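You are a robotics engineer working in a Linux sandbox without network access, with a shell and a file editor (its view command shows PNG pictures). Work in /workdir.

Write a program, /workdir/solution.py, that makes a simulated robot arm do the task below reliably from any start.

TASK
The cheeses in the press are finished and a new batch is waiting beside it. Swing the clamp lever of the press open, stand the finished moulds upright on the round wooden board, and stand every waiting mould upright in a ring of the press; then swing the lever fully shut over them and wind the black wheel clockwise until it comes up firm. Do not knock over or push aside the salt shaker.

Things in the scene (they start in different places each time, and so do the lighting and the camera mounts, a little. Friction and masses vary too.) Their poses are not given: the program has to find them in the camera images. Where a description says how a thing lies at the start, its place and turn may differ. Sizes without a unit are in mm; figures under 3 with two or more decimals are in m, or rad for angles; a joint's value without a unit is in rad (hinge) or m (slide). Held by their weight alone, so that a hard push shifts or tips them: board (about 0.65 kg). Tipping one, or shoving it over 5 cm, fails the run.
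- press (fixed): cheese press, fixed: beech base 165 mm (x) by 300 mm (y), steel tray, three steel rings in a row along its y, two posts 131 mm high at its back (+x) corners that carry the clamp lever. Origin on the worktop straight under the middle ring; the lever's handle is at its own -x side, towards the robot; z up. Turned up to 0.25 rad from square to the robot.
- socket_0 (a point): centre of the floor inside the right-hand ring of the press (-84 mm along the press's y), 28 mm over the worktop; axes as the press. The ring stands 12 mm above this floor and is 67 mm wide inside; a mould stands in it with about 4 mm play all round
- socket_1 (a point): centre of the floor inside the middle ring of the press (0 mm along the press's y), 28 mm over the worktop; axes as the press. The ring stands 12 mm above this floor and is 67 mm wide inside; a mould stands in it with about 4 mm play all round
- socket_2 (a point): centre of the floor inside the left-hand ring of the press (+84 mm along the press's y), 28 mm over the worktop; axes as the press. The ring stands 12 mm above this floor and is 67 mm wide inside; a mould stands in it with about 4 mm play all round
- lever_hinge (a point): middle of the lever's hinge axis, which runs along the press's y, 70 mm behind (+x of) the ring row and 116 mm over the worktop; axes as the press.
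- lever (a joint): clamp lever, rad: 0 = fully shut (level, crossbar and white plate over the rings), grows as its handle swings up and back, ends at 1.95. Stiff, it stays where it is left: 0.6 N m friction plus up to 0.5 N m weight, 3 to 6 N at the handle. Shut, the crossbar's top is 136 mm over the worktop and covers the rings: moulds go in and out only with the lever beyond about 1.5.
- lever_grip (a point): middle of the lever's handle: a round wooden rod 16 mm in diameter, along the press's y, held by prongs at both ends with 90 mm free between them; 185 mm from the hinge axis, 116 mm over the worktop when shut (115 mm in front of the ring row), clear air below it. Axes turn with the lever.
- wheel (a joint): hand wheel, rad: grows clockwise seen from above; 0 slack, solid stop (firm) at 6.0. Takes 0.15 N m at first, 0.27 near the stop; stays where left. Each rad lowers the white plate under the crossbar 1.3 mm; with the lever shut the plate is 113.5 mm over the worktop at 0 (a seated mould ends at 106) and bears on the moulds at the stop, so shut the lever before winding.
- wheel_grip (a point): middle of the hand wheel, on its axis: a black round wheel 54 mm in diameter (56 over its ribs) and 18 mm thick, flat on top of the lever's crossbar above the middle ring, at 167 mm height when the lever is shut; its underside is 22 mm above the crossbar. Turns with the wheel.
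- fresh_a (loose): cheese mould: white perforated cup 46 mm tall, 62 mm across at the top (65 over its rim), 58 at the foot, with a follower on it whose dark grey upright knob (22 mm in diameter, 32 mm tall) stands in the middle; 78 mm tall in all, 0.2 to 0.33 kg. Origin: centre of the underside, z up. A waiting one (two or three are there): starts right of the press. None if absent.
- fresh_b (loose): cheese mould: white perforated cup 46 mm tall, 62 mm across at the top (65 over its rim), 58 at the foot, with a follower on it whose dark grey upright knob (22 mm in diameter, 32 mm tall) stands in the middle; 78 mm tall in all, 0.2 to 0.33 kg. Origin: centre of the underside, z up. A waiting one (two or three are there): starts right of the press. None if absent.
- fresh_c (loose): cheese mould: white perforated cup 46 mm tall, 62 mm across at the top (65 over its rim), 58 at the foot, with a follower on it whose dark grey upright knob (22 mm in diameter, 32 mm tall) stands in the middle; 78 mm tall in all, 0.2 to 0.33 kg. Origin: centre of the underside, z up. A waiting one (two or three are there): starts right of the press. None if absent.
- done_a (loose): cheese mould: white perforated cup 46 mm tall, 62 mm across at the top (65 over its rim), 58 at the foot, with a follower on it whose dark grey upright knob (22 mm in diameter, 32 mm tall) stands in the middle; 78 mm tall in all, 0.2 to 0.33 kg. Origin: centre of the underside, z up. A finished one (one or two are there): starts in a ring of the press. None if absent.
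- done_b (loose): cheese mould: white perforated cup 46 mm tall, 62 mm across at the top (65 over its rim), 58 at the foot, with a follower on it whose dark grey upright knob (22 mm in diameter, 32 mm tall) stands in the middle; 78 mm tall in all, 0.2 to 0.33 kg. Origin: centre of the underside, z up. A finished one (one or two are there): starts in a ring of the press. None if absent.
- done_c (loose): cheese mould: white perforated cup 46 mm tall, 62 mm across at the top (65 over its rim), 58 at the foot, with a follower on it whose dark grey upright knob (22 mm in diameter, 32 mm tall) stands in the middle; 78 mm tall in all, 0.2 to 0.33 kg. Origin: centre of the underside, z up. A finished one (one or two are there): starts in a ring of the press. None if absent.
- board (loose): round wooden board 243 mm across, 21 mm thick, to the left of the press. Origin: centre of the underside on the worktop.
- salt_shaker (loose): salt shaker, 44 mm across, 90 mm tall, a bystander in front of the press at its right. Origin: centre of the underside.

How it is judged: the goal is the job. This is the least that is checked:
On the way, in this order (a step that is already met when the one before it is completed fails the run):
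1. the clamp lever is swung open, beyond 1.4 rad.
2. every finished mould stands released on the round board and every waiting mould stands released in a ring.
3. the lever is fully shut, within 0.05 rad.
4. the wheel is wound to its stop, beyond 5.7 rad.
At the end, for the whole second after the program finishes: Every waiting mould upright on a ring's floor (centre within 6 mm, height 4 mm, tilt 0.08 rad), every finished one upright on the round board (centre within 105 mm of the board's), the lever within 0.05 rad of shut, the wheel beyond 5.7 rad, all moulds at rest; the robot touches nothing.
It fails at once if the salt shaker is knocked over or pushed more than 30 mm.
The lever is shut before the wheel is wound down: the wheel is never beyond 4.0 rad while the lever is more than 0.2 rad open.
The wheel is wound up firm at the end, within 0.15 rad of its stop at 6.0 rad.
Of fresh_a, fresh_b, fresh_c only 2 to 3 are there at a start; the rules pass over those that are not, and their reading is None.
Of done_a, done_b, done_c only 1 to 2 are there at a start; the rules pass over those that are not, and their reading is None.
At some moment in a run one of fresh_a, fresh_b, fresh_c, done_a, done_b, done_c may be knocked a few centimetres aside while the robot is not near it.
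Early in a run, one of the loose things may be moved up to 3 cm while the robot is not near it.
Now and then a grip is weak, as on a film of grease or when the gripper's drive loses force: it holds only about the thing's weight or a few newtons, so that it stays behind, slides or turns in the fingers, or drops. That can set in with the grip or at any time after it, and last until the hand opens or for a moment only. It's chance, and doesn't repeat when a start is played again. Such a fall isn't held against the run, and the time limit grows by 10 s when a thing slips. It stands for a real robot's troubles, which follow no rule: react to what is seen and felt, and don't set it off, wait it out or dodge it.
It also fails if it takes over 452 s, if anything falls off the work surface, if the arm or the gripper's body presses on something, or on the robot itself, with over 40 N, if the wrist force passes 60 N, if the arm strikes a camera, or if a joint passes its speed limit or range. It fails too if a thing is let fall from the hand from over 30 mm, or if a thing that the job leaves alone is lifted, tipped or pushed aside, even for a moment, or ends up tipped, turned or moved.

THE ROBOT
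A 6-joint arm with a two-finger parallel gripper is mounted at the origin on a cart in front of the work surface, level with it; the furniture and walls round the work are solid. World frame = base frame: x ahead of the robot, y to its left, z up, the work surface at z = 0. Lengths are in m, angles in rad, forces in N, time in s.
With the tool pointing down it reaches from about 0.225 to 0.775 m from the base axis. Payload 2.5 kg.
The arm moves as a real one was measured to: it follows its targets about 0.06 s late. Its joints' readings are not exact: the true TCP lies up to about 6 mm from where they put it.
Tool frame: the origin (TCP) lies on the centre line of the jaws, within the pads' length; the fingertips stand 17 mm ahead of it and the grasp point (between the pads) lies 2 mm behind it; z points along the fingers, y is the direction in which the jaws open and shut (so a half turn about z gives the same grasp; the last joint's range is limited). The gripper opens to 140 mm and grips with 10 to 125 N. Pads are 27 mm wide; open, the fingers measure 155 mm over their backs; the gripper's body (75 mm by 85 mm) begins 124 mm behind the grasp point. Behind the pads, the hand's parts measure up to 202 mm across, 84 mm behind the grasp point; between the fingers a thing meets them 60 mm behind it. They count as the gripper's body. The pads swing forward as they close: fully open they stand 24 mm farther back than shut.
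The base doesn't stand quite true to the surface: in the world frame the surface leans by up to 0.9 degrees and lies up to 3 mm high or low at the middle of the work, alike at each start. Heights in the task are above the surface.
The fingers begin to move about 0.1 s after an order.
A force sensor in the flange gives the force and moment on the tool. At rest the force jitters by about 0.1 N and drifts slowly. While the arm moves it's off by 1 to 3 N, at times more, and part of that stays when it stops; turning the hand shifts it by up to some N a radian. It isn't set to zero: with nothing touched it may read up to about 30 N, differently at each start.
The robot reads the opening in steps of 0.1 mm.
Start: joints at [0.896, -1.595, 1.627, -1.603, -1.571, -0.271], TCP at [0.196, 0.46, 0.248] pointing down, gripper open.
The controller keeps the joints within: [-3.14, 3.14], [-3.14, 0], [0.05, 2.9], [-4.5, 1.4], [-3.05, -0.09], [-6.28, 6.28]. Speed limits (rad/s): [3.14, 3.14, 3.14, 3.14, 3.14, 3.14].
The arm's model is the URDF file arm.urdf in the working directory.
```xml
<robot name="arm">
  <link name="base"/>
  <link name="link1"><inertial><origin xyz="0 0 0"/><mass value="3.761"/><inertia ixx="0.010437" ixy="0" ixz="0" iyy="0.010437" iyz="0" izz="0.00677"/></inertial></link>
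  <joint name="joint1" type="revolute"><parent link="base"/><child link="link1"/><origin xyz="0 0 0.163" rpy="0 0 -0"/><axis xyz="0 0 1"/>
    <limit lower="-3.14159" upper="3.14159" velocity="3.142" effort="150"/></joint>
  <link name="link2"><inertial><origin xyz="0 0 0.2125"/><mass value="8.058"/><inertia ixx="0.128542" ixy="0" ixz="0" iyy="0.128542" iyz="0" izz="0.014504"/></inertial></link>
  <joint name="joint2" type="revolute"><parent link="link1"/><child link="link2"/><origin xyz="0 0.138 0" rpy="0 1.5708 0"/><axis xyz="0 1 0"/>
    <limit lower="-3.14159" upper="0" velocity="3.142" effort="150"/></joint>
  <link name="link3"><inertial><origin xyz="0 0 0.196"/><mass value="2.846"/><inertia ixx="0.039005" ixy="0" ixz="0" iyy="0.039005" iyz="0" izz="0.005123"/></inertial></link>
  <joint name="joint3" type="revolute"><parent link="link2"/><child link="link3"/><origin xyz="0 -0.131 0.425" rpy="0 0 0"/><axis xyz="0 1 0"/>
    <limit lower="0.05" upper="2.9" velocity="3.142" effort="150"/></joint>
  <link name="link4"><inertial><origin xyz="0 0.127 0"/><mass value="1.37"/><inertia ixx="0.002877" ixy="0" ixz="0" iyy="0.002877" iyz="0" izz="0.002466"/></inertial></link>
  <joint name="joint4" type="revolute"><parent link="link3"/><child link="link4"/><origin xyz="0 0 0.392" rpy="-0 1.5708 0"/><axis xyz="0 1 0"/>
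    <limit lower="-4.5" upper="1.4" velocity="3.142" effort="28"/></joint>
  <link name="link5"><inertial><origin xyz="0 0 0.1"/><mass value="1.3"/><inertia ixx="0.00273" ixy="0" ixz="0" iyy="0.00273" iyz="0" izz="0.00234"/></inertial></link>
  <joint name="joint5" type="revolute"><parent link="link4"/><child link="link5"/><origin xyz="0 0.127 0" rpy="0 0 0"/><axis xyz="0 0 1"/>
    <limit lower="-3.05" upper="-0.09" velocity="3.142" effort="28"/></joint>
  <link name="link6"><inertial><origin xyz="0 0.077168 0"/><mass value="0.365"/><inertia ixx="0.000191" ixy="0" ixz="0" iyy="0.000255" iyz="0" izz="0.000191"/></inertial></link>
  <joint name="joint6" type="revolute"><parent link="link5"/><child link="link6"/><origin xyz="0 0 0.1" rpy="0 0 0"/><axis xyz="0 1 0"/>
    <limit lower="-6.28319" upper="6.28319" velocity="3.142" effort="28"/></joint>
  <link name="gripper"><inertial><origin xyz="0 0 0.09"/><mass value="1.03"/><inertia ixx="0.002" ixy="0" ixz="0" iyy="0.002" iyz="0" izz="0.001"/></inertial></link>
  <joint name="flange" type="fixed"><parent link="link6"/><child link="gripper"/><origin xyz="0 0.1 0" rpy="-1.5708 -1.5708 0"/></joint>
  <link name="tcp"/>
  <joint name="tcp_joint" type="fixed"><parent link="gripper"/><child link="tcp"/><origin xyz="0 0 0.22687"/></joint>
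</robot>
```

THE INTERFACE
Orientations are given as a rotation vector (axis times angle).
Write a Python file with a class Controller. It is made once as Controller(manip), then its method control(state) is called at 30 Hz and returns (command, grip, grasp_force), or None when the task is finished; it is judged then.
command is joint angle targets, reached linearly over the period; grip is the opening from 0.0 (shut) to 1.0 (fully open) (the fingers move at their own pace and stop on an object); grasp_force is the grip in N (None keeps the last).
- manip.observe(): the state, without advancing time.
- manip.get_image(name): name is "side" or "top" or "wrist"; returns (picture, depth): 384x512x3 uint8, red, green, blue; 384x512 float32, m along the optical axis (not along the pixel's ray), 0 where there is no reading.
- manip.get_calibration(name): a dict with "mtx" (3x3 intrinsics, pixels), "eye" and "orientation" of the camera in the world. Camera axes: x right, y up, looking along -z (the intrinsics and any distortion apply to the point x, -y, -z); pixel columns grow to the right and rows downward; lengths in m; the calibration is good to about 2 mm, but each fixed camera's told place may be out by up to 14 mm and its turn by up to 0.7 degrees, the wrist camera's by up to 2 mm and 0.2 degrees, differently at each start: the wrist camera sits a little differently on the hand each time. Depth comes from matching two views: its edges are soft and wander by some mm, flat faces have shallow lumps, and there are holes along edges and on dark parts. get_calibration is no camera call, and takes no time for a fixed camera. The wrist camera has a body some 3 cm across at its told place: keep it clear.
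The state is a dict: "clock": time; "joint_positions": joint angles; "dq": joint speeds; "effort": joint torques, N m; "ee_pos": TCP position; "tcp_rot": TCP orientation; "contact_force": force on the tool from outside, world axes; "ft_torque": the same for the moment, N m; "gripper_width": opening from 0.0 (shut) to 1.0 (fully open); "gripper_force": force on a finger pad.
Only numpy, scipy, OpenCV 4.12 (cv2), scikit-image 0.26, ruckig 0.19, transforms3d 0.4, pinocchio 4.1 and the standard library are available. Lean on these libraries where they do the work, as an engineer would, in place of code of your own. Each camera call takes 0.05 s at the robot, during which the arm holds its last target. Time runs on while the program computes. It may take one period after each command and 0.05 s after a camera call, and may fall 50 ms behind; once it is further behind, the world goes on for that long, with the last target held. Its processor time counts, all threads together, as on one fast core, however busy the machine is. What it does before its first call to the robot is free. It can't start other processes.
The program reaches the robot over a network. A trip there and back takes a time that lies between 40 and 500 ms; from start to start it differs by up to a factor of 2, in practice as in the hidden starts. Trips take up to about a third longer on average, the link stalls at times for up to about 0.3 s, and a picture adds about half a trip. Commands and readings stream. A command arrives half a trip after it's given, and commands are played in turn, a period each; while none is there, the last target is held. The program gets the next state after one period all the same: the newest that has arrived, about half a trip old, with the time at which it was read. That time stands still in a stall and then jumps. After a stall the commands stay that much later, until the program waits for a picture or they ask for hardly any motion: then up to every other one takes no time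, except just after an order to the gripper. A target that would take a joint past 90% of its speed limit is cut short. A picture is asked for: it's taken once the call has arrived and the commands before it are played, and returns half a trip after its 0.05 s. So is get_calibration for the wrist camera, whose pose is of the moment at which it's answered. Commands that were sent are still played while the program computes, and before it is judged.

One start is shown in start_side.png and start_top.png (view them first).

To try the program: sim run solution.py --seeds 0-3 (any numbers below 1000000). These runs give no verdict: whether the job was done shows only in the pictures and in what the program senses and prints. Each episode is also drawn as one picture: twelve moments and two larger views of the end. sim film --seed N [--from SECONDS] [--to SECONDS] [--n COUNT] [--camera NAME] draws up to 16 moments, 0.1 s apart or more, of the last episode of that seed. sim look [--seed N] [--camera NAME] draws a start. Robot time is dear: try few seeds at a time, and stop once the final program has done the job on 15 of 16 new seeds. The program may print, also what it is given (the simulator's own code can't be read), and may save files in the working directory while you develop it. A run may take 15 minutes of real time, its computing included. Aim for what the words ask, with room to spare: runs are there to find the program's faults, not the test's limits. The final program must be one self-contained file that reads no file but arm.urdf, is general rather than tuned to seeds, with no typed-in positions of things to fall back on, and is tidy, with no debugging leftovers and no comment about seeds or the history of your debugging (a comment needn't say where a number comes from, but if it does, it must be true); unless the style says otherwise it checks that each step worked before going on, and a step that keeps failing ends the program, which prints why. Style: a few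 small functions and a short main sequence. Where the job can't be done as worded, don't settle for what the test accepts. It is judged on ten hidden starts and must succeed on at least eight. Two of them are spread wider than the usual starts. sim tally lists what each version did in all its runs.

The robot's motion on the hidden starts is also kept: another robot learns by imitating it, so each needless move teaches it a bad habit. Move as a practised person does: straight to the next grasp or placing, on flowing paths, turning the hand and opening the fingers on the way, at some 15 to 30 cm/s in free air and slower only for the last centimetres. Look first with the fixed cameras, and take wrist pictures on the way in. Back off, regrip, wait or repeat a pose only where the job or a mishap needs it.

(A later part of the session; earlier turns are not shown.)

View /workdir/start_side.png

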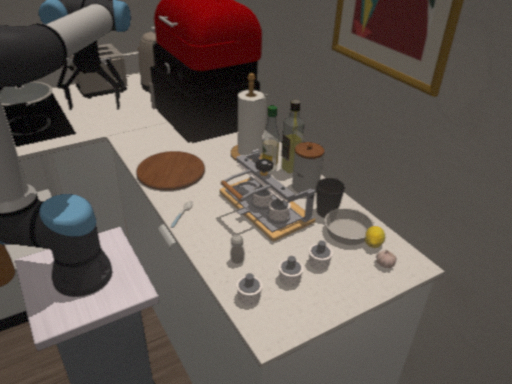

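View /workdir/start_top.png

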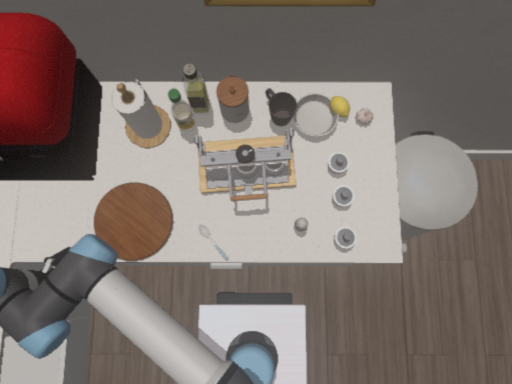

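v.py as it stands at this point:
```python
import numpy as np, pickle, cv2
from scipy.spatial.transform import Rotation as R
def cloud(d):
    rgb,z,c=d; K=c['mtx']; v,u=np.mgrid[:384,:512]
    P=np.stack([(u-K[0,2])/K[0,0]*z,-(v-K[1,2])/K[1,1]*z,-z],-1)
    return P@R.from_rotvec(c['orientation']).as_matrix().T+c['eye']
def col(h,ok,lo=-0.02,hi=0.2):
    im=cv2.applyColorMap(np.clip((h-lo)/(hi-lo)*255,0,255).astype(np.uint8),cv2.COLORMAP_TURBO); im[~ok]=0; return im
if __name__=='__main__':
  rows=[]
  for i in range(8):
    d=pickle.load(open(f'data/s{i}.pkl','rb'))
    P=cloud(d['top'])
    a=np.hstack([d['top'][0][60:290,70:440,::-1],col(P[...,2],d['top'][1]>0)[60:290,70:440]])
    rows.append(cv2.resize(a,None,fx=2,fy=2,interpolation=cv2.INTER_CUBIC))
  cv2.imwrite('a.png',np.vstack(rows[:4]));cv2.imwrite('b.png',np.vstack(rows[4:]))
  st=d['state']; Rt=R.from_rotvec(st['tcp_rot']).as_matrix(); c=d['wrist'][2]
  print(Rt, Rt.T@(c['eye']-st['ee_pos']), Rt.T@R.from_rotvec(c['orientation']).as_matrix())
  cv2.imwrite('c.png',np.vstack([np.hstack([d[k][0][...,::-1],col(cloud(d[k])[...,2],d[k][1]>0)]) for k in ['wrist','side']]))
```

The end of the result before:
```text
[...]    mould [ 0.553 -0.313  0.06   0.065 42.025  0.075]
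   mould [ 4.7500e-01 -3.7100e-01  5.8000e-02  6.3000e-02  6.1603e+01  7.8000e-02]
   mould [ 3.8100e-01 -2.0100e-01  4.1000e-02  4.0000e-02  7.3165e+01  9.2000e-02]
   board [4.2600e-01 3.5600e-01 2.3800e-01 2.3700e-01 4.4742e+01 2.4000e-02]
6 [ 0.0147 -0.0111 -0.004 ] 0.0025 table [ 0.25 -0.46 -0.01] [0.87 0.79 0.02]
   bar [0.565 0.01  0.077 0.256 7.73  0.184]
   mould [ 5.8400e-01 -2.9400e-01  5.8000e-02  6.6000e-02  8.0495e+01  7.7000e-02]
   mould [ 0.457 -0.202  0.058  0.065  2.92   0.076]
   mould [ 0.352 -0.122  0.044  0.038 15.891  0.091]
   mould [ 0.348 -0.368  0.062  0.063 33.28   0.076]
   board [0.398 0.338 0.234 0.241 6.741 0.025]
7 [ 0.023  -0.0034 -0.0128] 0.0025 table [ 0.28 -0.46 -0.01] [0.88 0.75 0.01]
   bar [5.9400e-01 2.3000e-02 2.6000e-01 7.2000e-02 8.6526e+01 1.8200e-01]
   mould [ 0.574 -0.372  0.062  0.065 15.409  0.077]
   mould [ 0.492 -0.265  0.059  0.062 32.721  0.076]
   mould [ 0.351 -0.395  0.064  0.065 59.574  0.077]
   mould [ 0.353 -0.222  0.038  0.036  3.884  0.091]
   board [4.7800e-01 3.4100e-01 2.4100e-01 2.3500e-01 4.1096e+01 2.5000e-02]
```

```bash
cd /workdir; cat > ex1.py <<'E'
import numpy as np, pickle, cv2, pinocchio as pin
from scipy.spatial.transform import Rotation as R
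from scipy import ndimage as ndi
M=pin.buildModelFromUrdf('arm.urdf'); D=M.createData(); F=M.getFrameId('tcp')
def rot(yaw,tilt=0,head=0): return (R.from_rotvec(-tilt*np.array([-np.sin(head),np.cos(head),0]))*R.from_euler('ZX',[yaw,np.pi])).as_matrix()
def ik(p,Rm,q):
    q=q.copy()
    for _ in range(20):
        J=pin.computeFrameJacobian(M,D,q,F,pin.LOCAL_WORLD_ALIGNED); pin.framesForwardKinematics(M,D,q); T=D.oMf[F]
        e=np.r_[p-T.translation,pin.log3(Rm@T.rotation.T)]
        if abs(e).max()<1e-6: break
        q+=np.linalg.solve(J,e)
    return q
def cloud(d):
    rgb,z,c=d; K=c['mtx']; v,u=np.mgrid[:384,:512]
    P=np.stack([(u-K[0,2])/K[0,0]*z,-(v-K[1,2])/K[1,1]*z,-z],-1)
    return P@R.from_rotvec(c['orientation']).as_matrix().T+c['eye']
class Controller:
    def __init__(s,m): s.m=m; s.g=s.run()
    def control(s,st): s.st=st; return next(s.g,None)
    def go(s,x,g,T=2):
        x=np.array(x); n=int(T*30)
        for i in range(1,n+6):
            t=min(1,i/n); y=s.x+(x-s.x)*(3*t*t-2*t**3); s.q=ik(y[:3],rot(y[3],y[4],s.h),s.q); yield s.q,g,20
        s.x=x
        s.L.append(s.m.get_image('wrist')+(s.m.get_calibration('wrist'),s.m.observe())); print(s.q.round(2),s.st['gripper_width'],s.st['contact_force'],s.st['ft_torque'])
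    def run(s):
        s.L=[];s.q=s.st['joint_positions']; s.x=np.r_[s.st['ee_pos'],s.q[0]-s.q[5],0]
        d=s.m.get_image('top')+(s.m.get_calibration('top'),)
        P=cloud(d); ok=d[1]>0
        m=ok&(abs(P[...,2])<.04)&(P[...,0]>.25)&(np.hypot(P[...,0],P[...,1])<.95)
        Q=P[m]; A=np.c_[Q[:,:2],np.ones(len(Q))]; c=np.array([0,0,np.median(Q[:,2])])
        for t in (.012,.008,.005,.005):
            k=abs(A@c-Q[:,2])<t; c=np.linalg.lstsq(A[k],Q[k,2],rcond=None)[0]
        H=P[...,2]-P[...,:2]@c[:2]-c[2]
        for name,lo,hi in (('bar',.126,.146),('mould',.03,.11)):
          L,n=ndi.label(ok&(H>lo)&(H<hi+(.04 if name=='bar' else 0)))
          for j in range(1,n+1):
            k=L==j
            if k.sum()<80: continue
            (cx,cy),(w,h),a=cv2.minAreaRect(P[k][:,:2].astype(np.float32))
            if name=='bar' and .24<max(w,h)<.33:
                o=P[k][:,:2].mean(0); v=np.linalg.svd(P[k][:,:2]-o,full_matrices=False)[2][1]; s.h=np.arctan(v[1]/v[0])
            if name=='mould' and .055<max(w,h)<.07 and cy<0 and .25<cx<.6: mo=(cx,cy)
        u=np.array([np.cos(s.h),np.sin(s.h)]); print(o,s.h)
        yield from s.go([*(o-u*.15),.19,s.h+np.pi/2,.45],.05/.14,3)
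        yield from s.go([*o,.25,s.h+np.pi/2,0],.08/.14)
        yield from s.go([*o,.25,s.h+np.pi,0],.05/.14)
        yield from s.go([*o,.25,s.h,0],.05/.14)
        yield from s.go([*o,.25,s.h-np.pi/2,0],.05/.14)
        yield from s.go([*mo,.25,s.h+np.pi,0],0,3.5)
        yield from s.go([*mo,.14,s.h+np.pi,0],.05/.14)
        yield from s.go([*mo,.14,s.h,0],.05/.14)
        pickle.dump((d,s.L,o,s.h,mo),open('data/e_%d.pkl'%(d[2]['eye'][0]*1e7),'wb'))
E
sim run ex1.py --seeds 0-1; cat > t2.py <<'E'
from v import *
d,L,o,h,mo=pickle.load(open('data/e_2318435.pkl','rb'))
ims=[np.hstack([l[0][...,::-1],col(cloud(l[:3])[...,2],l[1]>0)]) for l in L]
cv2.imwrite('a.png',np.vstack([np.hstack([ims[0],ims[1]]),np.hstack([ims[2],ims[3]]),np.hstack([ims[5],ims[6]])]))
E
python t2.py
```

View /workdir/a.png

```text
seed 0: ran (27.09 s, 0.07 s of it while the program computed)
  peaks (forces smoothed over 0.04 s; joint_speed as a share of its limit): {'wrist_N': 1.49, 'joint_speed': 0.75}
  printed:
    [ 0.5741823  -0.03023287] -0.25251730058163585
    [-0.33 -2.08  2.32 -2.26 -1.54 -1.64] 0.3573214285714285 [  2.42676594   5.44796493 -10.20311304] [0.35039287 0.7949044  0.01241863]
    [-0.29 -1.41  1.43 -1.59 -1.57 -1.61] 0.5717142857142856 [ 2.15066936  5.67439337 -8.59823467] [ 0.1245408  -0.17676528 -0.05530776]
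    [-0.29 -1.41  1.43 -1.59 -1.57 -3.18] 0.3573214285714285 [-3.53771381  0.02392961 -8.76423199] [ 0.06605428  0.07149673 -0.03360453]
    [-0.29 -1.41  1.43 -1.59 -1.57 -0.04] 0.3573214285714285 [ 6.66348015  0.50677436 -9.72163007] [-0.07310486 -0.18108798 -0.05979693]
    [-0.29 -1.41  1.43 -1.59 -1.57  1.54] 0.3573214285714285 [ 1.39755416 -5.28745221 -9.21595176] [-0.14053318  0.0157292  -0.0423844 ]
    [-1.02 -1.67  1.69 -1.59 -1.57 -3.91] 0.0 [-3.57806891  1.15465166 -8.30417423] [ 0.06986944  0.09112007 -0.02291858]
    [-1.02 -1.62  1.93 -1.88 -1.57 -3.91] 0.3573214285714285 [-3.61816691  0.73262629 -8.75287352] [ 0.08224153  0.08781087 -0.0255232 ]
    [-1.02 -1.62  1.93 -1.88 -1.57 -0.77] 0.3573214285714285 [ 7.47471855  1.67989317 -8.84600179] [-0.04309116 -0.19287147 -0.05429205]
seed 1: ran (30.14 s, 0.06 s of it while the program computed)
  peaks (forces smoothed over 0.04 s; joint_speed as a share of its limit): {'wrist_N': 1.53, 'joint_speed': 0.75}
  printed:
    [0.54797022 0.07389122] 0.22036662671599147
    [-0.5  -2.22  2.35 -2.05 -1.28 -2.24] 0.3573214285714285 [ 1.26008859 -4.05772942 -2.37744465] [-0.27110027  0.78801855 -0.05604204]
    [-0.11 -1.47  1.49 -1.59 -1.57 -1.9 ] 0.5717142857142856 [ 1.97015009 -2.68629428 -2.77019683] [-0.06943416  0.01683561 -0.03485077]
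    [-0.11 -1.47  1.49 -1.59 -1.57 -3.47] 0.3573214285714285 [ 0.58386234  0.60009633 -1.91425976] [-0.01103214 -0.02872753 -0.0247737 ]
    [-0.11 -1.47  1.49 -1.59 -1.57 -0.33] 0.3573214285714285 [-0.78793353 -5.36170187 -2.39337004] [-0.04438566  0.04258367 -0.08193395]
    [-0.11 -1.47  1.49 -1.59 -1.57  1.24] 0.3573214285714285 [-4.85981681 -1.63600902 -2.14171383] [ 0.02313857  0.02415608 -0.08860857]
    [-0.68 -1.65  1.68 -1.6  -1.57 -4.04] 0.0 [ 0.21671282  1.12182918 -3.34730109] [-0.04083288 -0.03477536 -0.01309982]
    [-0.68 -1.61  1.92 -1.88 -1.57 -4.04] 0.3573214285714285 [-0.23541387  1.26080622 -3.0616072 ] [ 0.00032325 -0.01400747 -0.02524758]
    [-0.68 -1.61  1.92 -1.88 -1.57 -0.9 ] 0.3573214285714285 [-1.44346827 -5.53012047 -1.30749245] [-0.04245928  0.04759778 -0.10050981]
seed 0 drawn, picture: /workdir/pics/film_10_0.png
seed 1 drawn, picture: /workdir/pics/film_10_1.png
2 run
```

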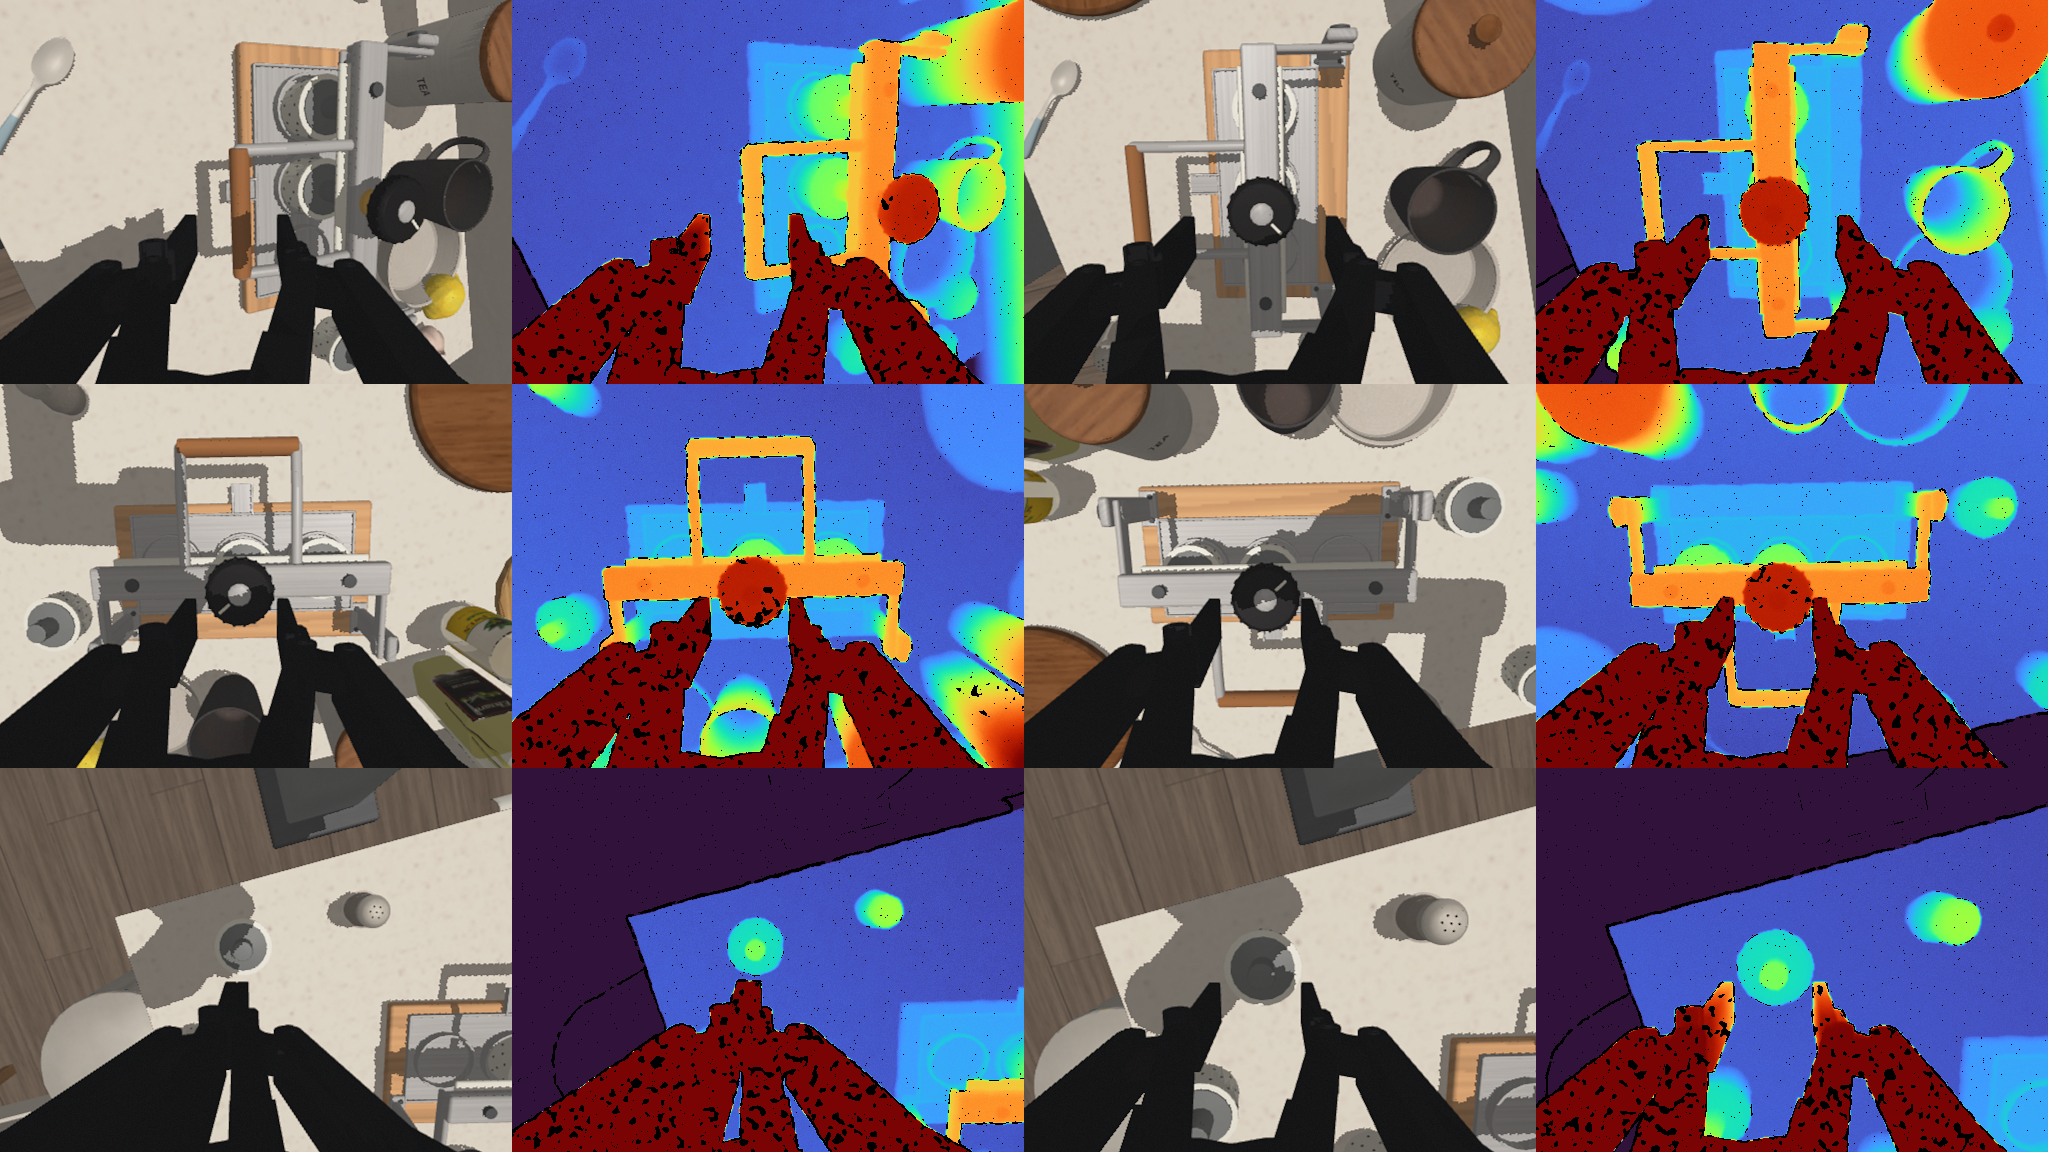

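```bash
cd /workdir; cat > t3.py <<'E'
from v import *
from scipy import ndimage as ndi
np.set_printoptions(suppress=True,precision=4)
def circ(p):
    A=np.c_[2*p,np.ones(len(p))];s=np.linalg.lstsq(A,(p**2).sum(1),rcond=None)[0];return s[:2],np.sqrt(s[2]+s[:2]@s[:2])
def onplane(l,uv,z):
    c=l[2];K=c['mtx'];d=np.c_[(uv[:,0]-K[0,2])/K[0,0],-(uv[:,1]-K[1,2])/K[1,1],-np.ones(len(uv))]@R.from_rotvec(c['orientation']).as_matrix().T
    return (c['eye']+d*((z-c['eye'][2])/d[:,2])[:,None])[:,:2]
def cont(m): return max(cv2.findContours(m.astype(np.uint8),cv2.RETR_EXTERNAL,cv2.CHAIN_APPROX_NONE)[0],key=len)[:,0]
for f in ('2318435','2218484'):
  d,L,o,h,mo=pickle.load(open(f'data/e_{f}.pkl','rb'))
  outs=[]
  for i,l in enumerate(L):
    P=cloud(l[:3]);ok=l[1]>0
    Q=P[ok&(abs(P[...,2])<.015)&(P[...,0]>.25)]; A=np.c_[Q[:,:2]-o,np.ones(len(Q))]; c=np.array([0,0,np.median(Q[:,2])])
    for t in (.008,.004,.002,.002):
        k=abs(A@c-Q[:,2])<t; c=np.linalg.lstsq(A[k],Q[k,2],rcond=None)[0]
    print(i,'plane',c,np.std((A@c-Q[:,2])[k]).round(5),end=' ')
    if i<5:
        m=ok&(np.linalg.norm(P[...,:2]-o,axis=-1)<.05)&(abs(P[...,2]-.176)<.012); z=np.median(P[m][:,2])
        cc,r=circ(onplane(l,cont(ndi.binary_closing(m,iterations=2)),z))
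        hub=ndi.binary_opening(ndi.binary_erosion(ndi.binary_fill_holes(m),iterations=8)&(l[0].mean(-1)>70),iterations=3)
        zh=np.median(P[hub&ok][:,2])
        print('wheel',z.round(4),cc,r.round(4),'hub',zh.round(4),*circ(onplane(l,cont(hub),zh)))
        X=(P[ok]-[*cc,0])@R.from_euler('z',h).as_matrix(); X[:,2]-=(P[ok][:,:2]-o)@c[:2]+c[2]
        k=(abs(X[:,0])<.15)&(abs(X[:,1])<.18)&(X[:,2]<.19)&(X[:,2]>-.005);X=X[k];s=np.argsort(X[:,2]);X=X[s];C=l[0][ok][k][s][:,::-1]
        im=np.zeros((1000,720,3),np.uint8); 
        for a in (0,1):
          for b in (0,1):
            im[((.15-X[:,0])*2000).astype(int)-a,((.18-X[:,1])*2000).astype(int)-b]=col(X[:,2:],X[:,2:]>-1)[:,0]
        im[(980-X[:,2]*2000).astype(int),((.15+X[:,0])*2000).astype(int)]=C
        im[::100,:,:]//=2; im[:,60::100]//=2
        outs.append(im)
    else:
        m=ok&(np.linalg.norm(P[...,:2]-mo,axis=-1)<.05)&(abs(P[...,2]-.075)<.012); z=np.median(P[m][:,2])
        m2=ok&(np.linalg.norm(P[...,:2]-mo,axis=-1)<.06)&(abs(P[...,2]-.06)<.035); z2=np.median(P[m2][:,2])
        print('knob',z.round(4),*circ(onplane(l,cont(m),z)),'cup',z2.round(4),*circ(onplane(l,cont(m2),z2)))
  cv2.imwrite('a.png',np.hstack(outs[:3]))
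cv2.imwrite('b.png',np.vstack([np.hstack([cv2.resize(x[140:280,160:330],None,fx=4,fy=4,interpolation=0) for x in (l[0][...,::-1],col(-l[1],l[1]>0,-.36,-.18))]) for l in (L[1],L[6])]))
E
python t3.py
```

View /workdir/a.png

View /workdir/b.png

```text
0 plane [ 0.0099 -0.0132  0.0032] 0.0008 wheel 0.1816 [ 0.5652 -0.0253] 0.0286 hub 0.184 [ 0.5706 -0.0287] 0.008786744640013593
1 plane [ 0.0113 -0.0091  0.0032] 0.00083 wheel 0.1819 [ 0.5729 -0.0294] 0.0262 hub 0.1841 [ 0.5722 -0.0307] 0.008803675218087966
2 plane [ 0.0138 -0.013   0.0031] 0.00083 wheel 0.1819 [ 0.5697 -0.0287] 0.0253 hub 0.1841 [ 0.5721 -0.0302] 0.008525175315818052
3 plane [ 0.0157 -0.0066  0.0031] 0.00084 wheel 0.1818 [ 0.5727 -0.0315] 0.0262 hub 0.184 [ 0.5714 -0.0304] 0.008709756508951054
4 plane [ 0.0185 -0.0112  0.0033] 0.00087 wheel 0.1818 [ 0.5707 -0.0312] 0.0261 hub 0.1839 [ 0.5719 -0.0299] 0.008954814305697702
5 plane [ 0.0093 -0.0132 -0.0001] 0.00082 knob 0.0791 [ 0.3437 -0.3145] 0.01091306739220271 cup 0.0502 [ 0.3449 -0.3155] 0.03144813114693246
6 plane [ 0.0094 -0.0134 -0.0003] 0.00073 knob 0.0792 [ 0.3442 -0.3147] 0.011128405141602233 cup 0.0499 [ 0.3453 -0.3154] 0.03135246040614801
7 plane [ 0.0108 -0.0069  0.0018] 0.00074 knob 0.079 [ 0.3463 -0.317 ] 0.011358954300237952 cup 0.05 [ 0.3454 -0.3167] 0.03161192520831632
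0 plane [ 0.0128 -0.0142 -0.0002] 0.00078 wheel 0.1812 [0.5549 0.0582] 0.0288 hub 0.1837 [0.5628 0.0571] 0.008798549923828055
1 plane [ 0.0139 -0.0096  0.0009] 0.00082 wheel 0.1827 [0.5641 0.0581] 0.0263 hub 0.185 [0.5648 0.0561] 0.008889072944569148
2 plane [ 0.0161 -0.0107  0.0009] 0.00083 wheel 0.1828 [0.5626 0.0584] 0.0244 hub 0.185 [0.5666 0.0565] 0.007942034382707063
3 plane [ 0.0149 -0.008   0.0009] 0.00083 wheel 0.1826 [0.567  0.0588] 0.0254 hub 0.1848 [0.5658 0.0581] 0.008860080653498316
4 plane [ 0.0163 -0.0085  0.0009] 0.00082 wheel 0.1827 [0.5661 0.0561] 0.026 hub 0.185 [0.5677 0.0572] 0.008797704367279162
5 plane [ 0.0125 -0.0115 -0.0009] 0.00081 knob 0.0788 [ 0.449  -0.2023] 0.011031798568550584 cup 0.0497 [ 0.4498 -0.2028] 0.03153862347410652
6 plane [ 0.0126 -0.0115 -0.0009] 0.00073 knob 0.079 [ 0.4499 -0.2027] 0.011661482592038221 cup 0.0499 [ 0.4493 -0.201 ] 0.0305412403386439
7 plane [ 0.0116 -0.009  -0.0004] 0.00073 knob 0.079 [ 0.4514 -0.2001] 0.011245121323135524 cup 0.0497 [ 0.4524 -0.199 ] 0.030557881523002425
```

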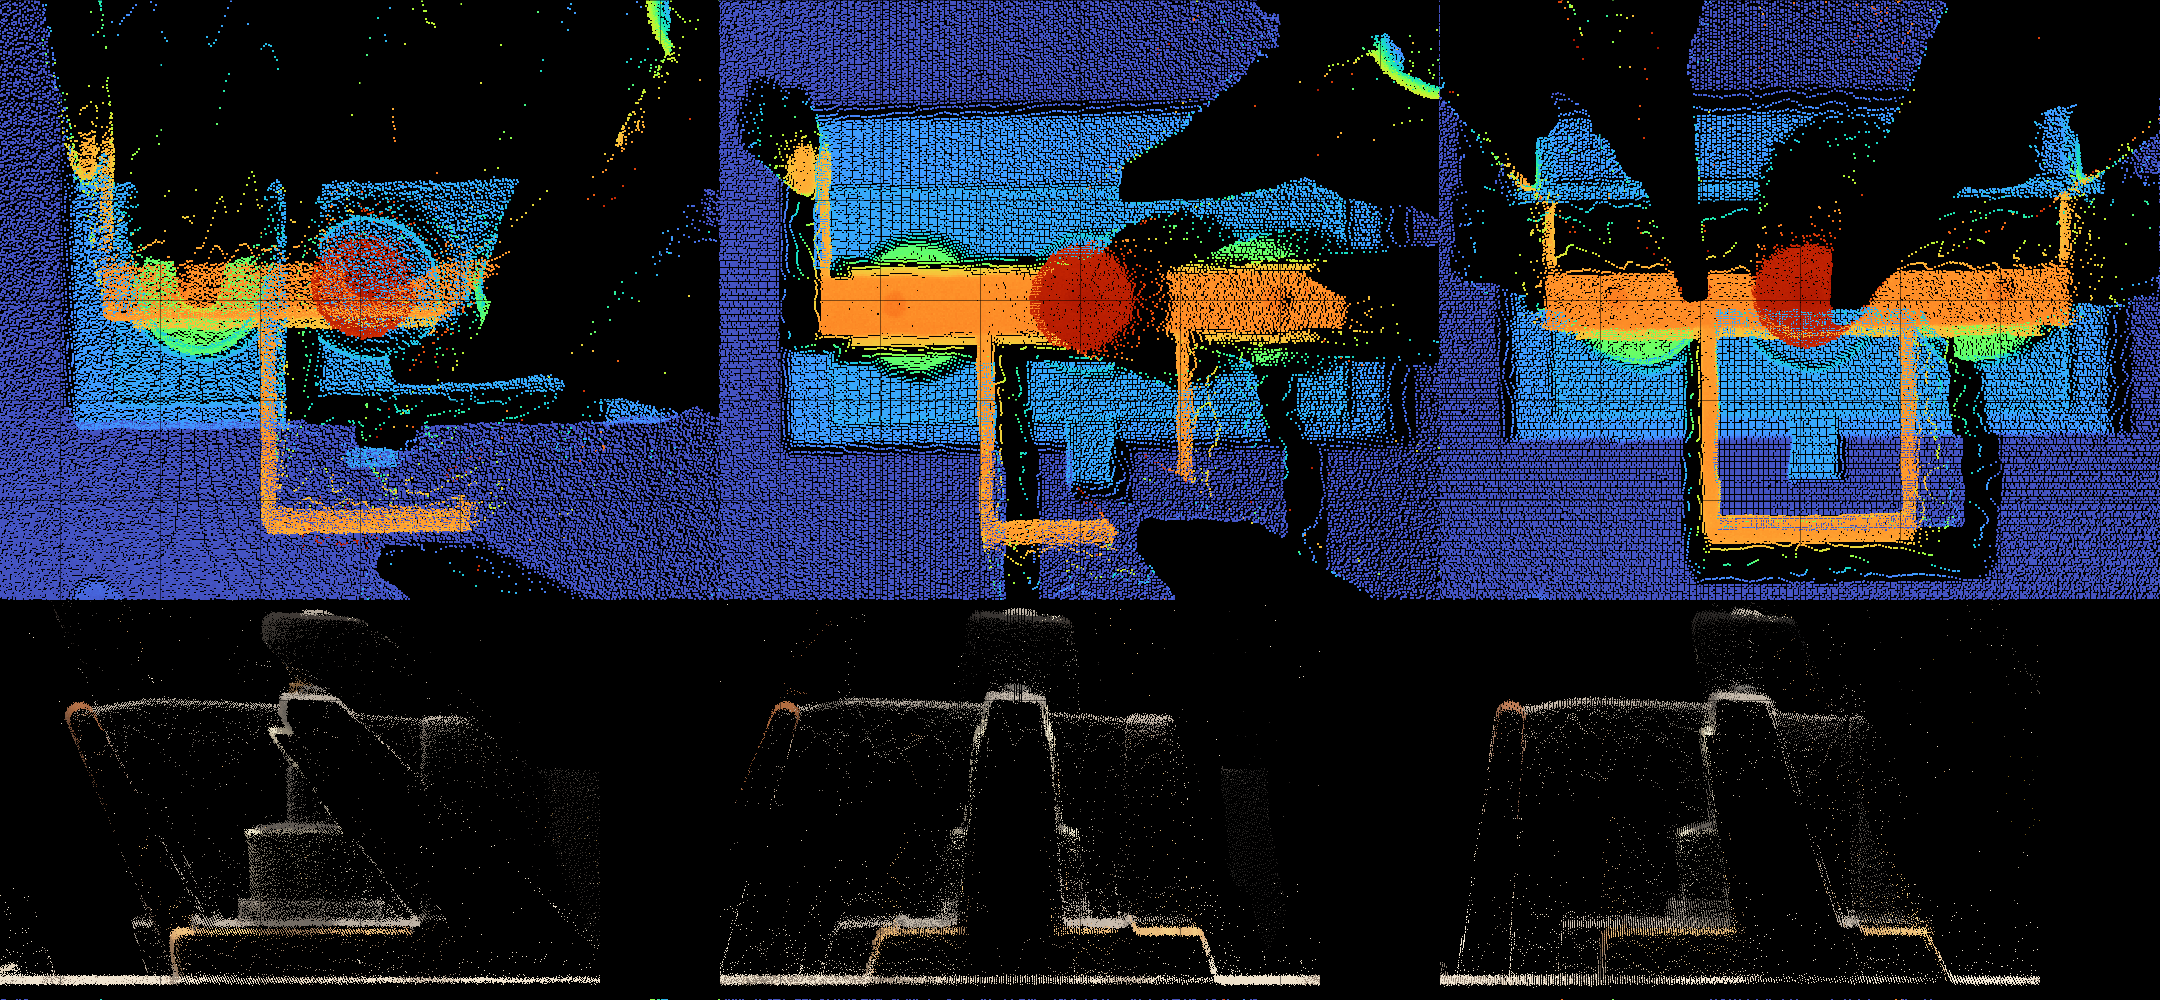

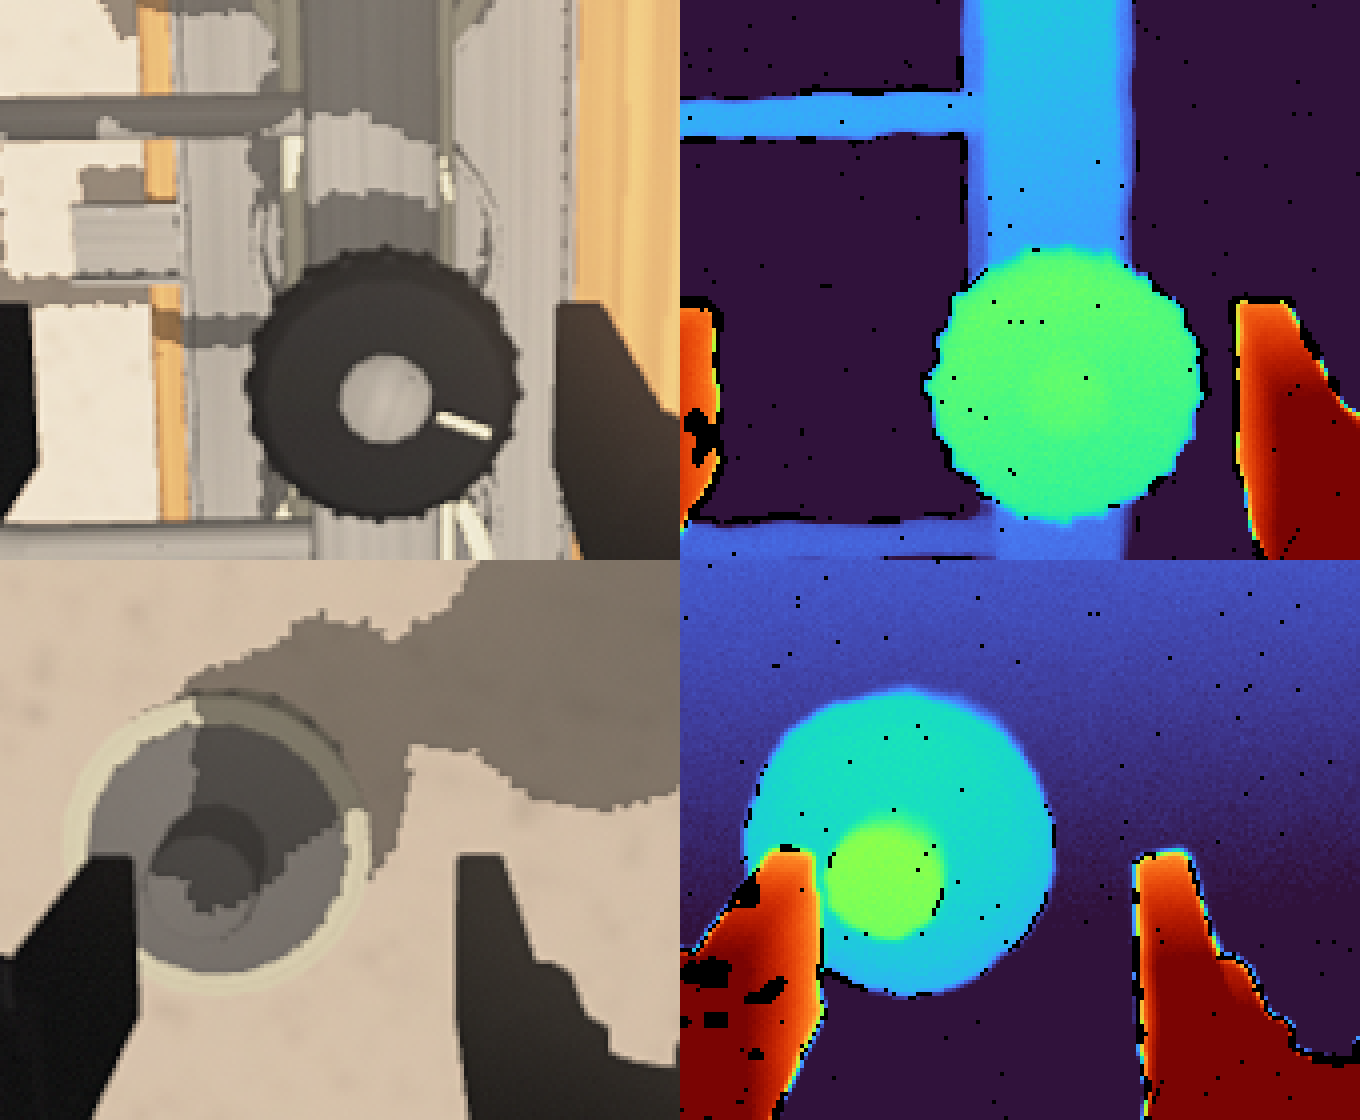

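```bash
cd /workdir; cat > t4.py <<'E'
from v import *
np.set_printoptions(suppress=True,precision=4,linewidth=160)
d,L,o,h,mo=pickle.load(open('data/e_2318435.pkl','rb'))
l=L[6];P=cloud(l[:3])[l[1]>0]-[.3448,-.315,0.001];r=np.hypot(P[:,0],P[:,1])
print([(a,round(1000*np.median(P[(abs(r*1000-a)<.6)&(P[:,2]<.09),2]).item(),1)) for a in range(2,38)])
for l in (L[5],L[6],L[1]):
  st=l[3]; z=l[1]; g=cv2.morphologyEx(z,cv2.MORPH_GRADIENT,np.ones((3,3)))
  T=(cloud(l[:3])[(z>0)&(g<.01)]-st['ee_pos'])@R.from_rotvec(st['tcp_rot']).as_matrix()
  print(st['gripper_width']*140)
  for a in range(20,-140,-15):
    k=abs(T[:,2]*1000-a)<5
    if k.sum()>5: print(a,np.percentile(T[k,0],[1,99]),np.percentile(abs(T[k,1]),[1,99]))
E
python t4.py
```

```text
[(2, 78.5), (3, 78.8), (4, 78.5), (5, 78.5), (6, 78.6), (7, 78.5), (8, 78.5), (9, 78.1), (10, 69.1), (11, 52.6), (12, 50.7), (13, 50.3), (14, 50.1), (15, 50.1), (16, 50.0), (17, 49.8), (18, 49.6), (19, 49.6), (20, 49.3), (21, 49.3), (22, 49.1), (23, 48.9), (24, 48.6), (25, 48.4), (26, 47.9), (27, 47.0), (28, 46.6), (29, 46.0), (30, 45.2), (31, 44.2), (32, 7.1), (33, 0.7), (34, 0.4), (35, 0.4), (36, 0.1), (37, 0.1)]
0.0
5 [0.0126 0.0135] [0.     0.0049]
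-10 [0.0124 0.0135] [0.0001 0.0072]
-25 [0.0066 0.0136] [0.     0.0121]
-40 [0.0069 0.0133] [0.     0.0121]
-55 [-0.006  0.019] [0.0003 0.0192]
-70 [-0.0091  0.0121] [0.0013 0.0302]
-85 [-0.0085  0.0122] [0.0019 0.0375]
-100 [-0.0094  0.0122] [0.0025 0.042 ]
-115 [-0.006   0.0139] [0.0034 0.0474]
-130 [0.0065 0.0172] [0.0011 0.055 ]
50.02499999999999
5 [-0.0087  0.0133] [0.0238 0.0312]
-10 [-0.0073  0.0134] [0.0237 0.0312]
-25 [-0.0091  0.0135] [0.0238 0.0362]
-40 [-0.0105  0.0133] [0.0237 0.0316]
-55 [-0.0111  0.0188] [0.0243 0.0444]
-70 [-0.0096  0.0125] [0.0237 0.0547]
-85 [-0.0107  0.0122] [0.0215 0.0563]
-100 [-0.0107  0.0122] [0.0169 0.0569]
-115 [-0.0059  0.0132] [0.0133 0.0576]
-130 [0.006  0.0172] [0.0006 0.0592]
80.03999999999999
5 [-0.0101  0.0132] [0.039  0.0452]
-10 [-0.0097  0.0137] [0.0388 0.0454]
-25 [-0.0097  0.0134] [0.0388 0.0457]
-40 [-0.01    0.0134] [0.0385 0.0451]
-55 [-0.0117  0.0186] [0.0389 0.0478]
-70 [-0.009  0.013] [0.0383 0.0691]
-85 [-0.0102  0.0123] [0.0318 0.068 ]
-100 [-0.0109  0.0122] [0.0273 0.067 ]
-115 [-0.0059  0.0132] [0.0227 0.0652]
-130 [0.0072 0.0172] [0.001  0.0636]
```

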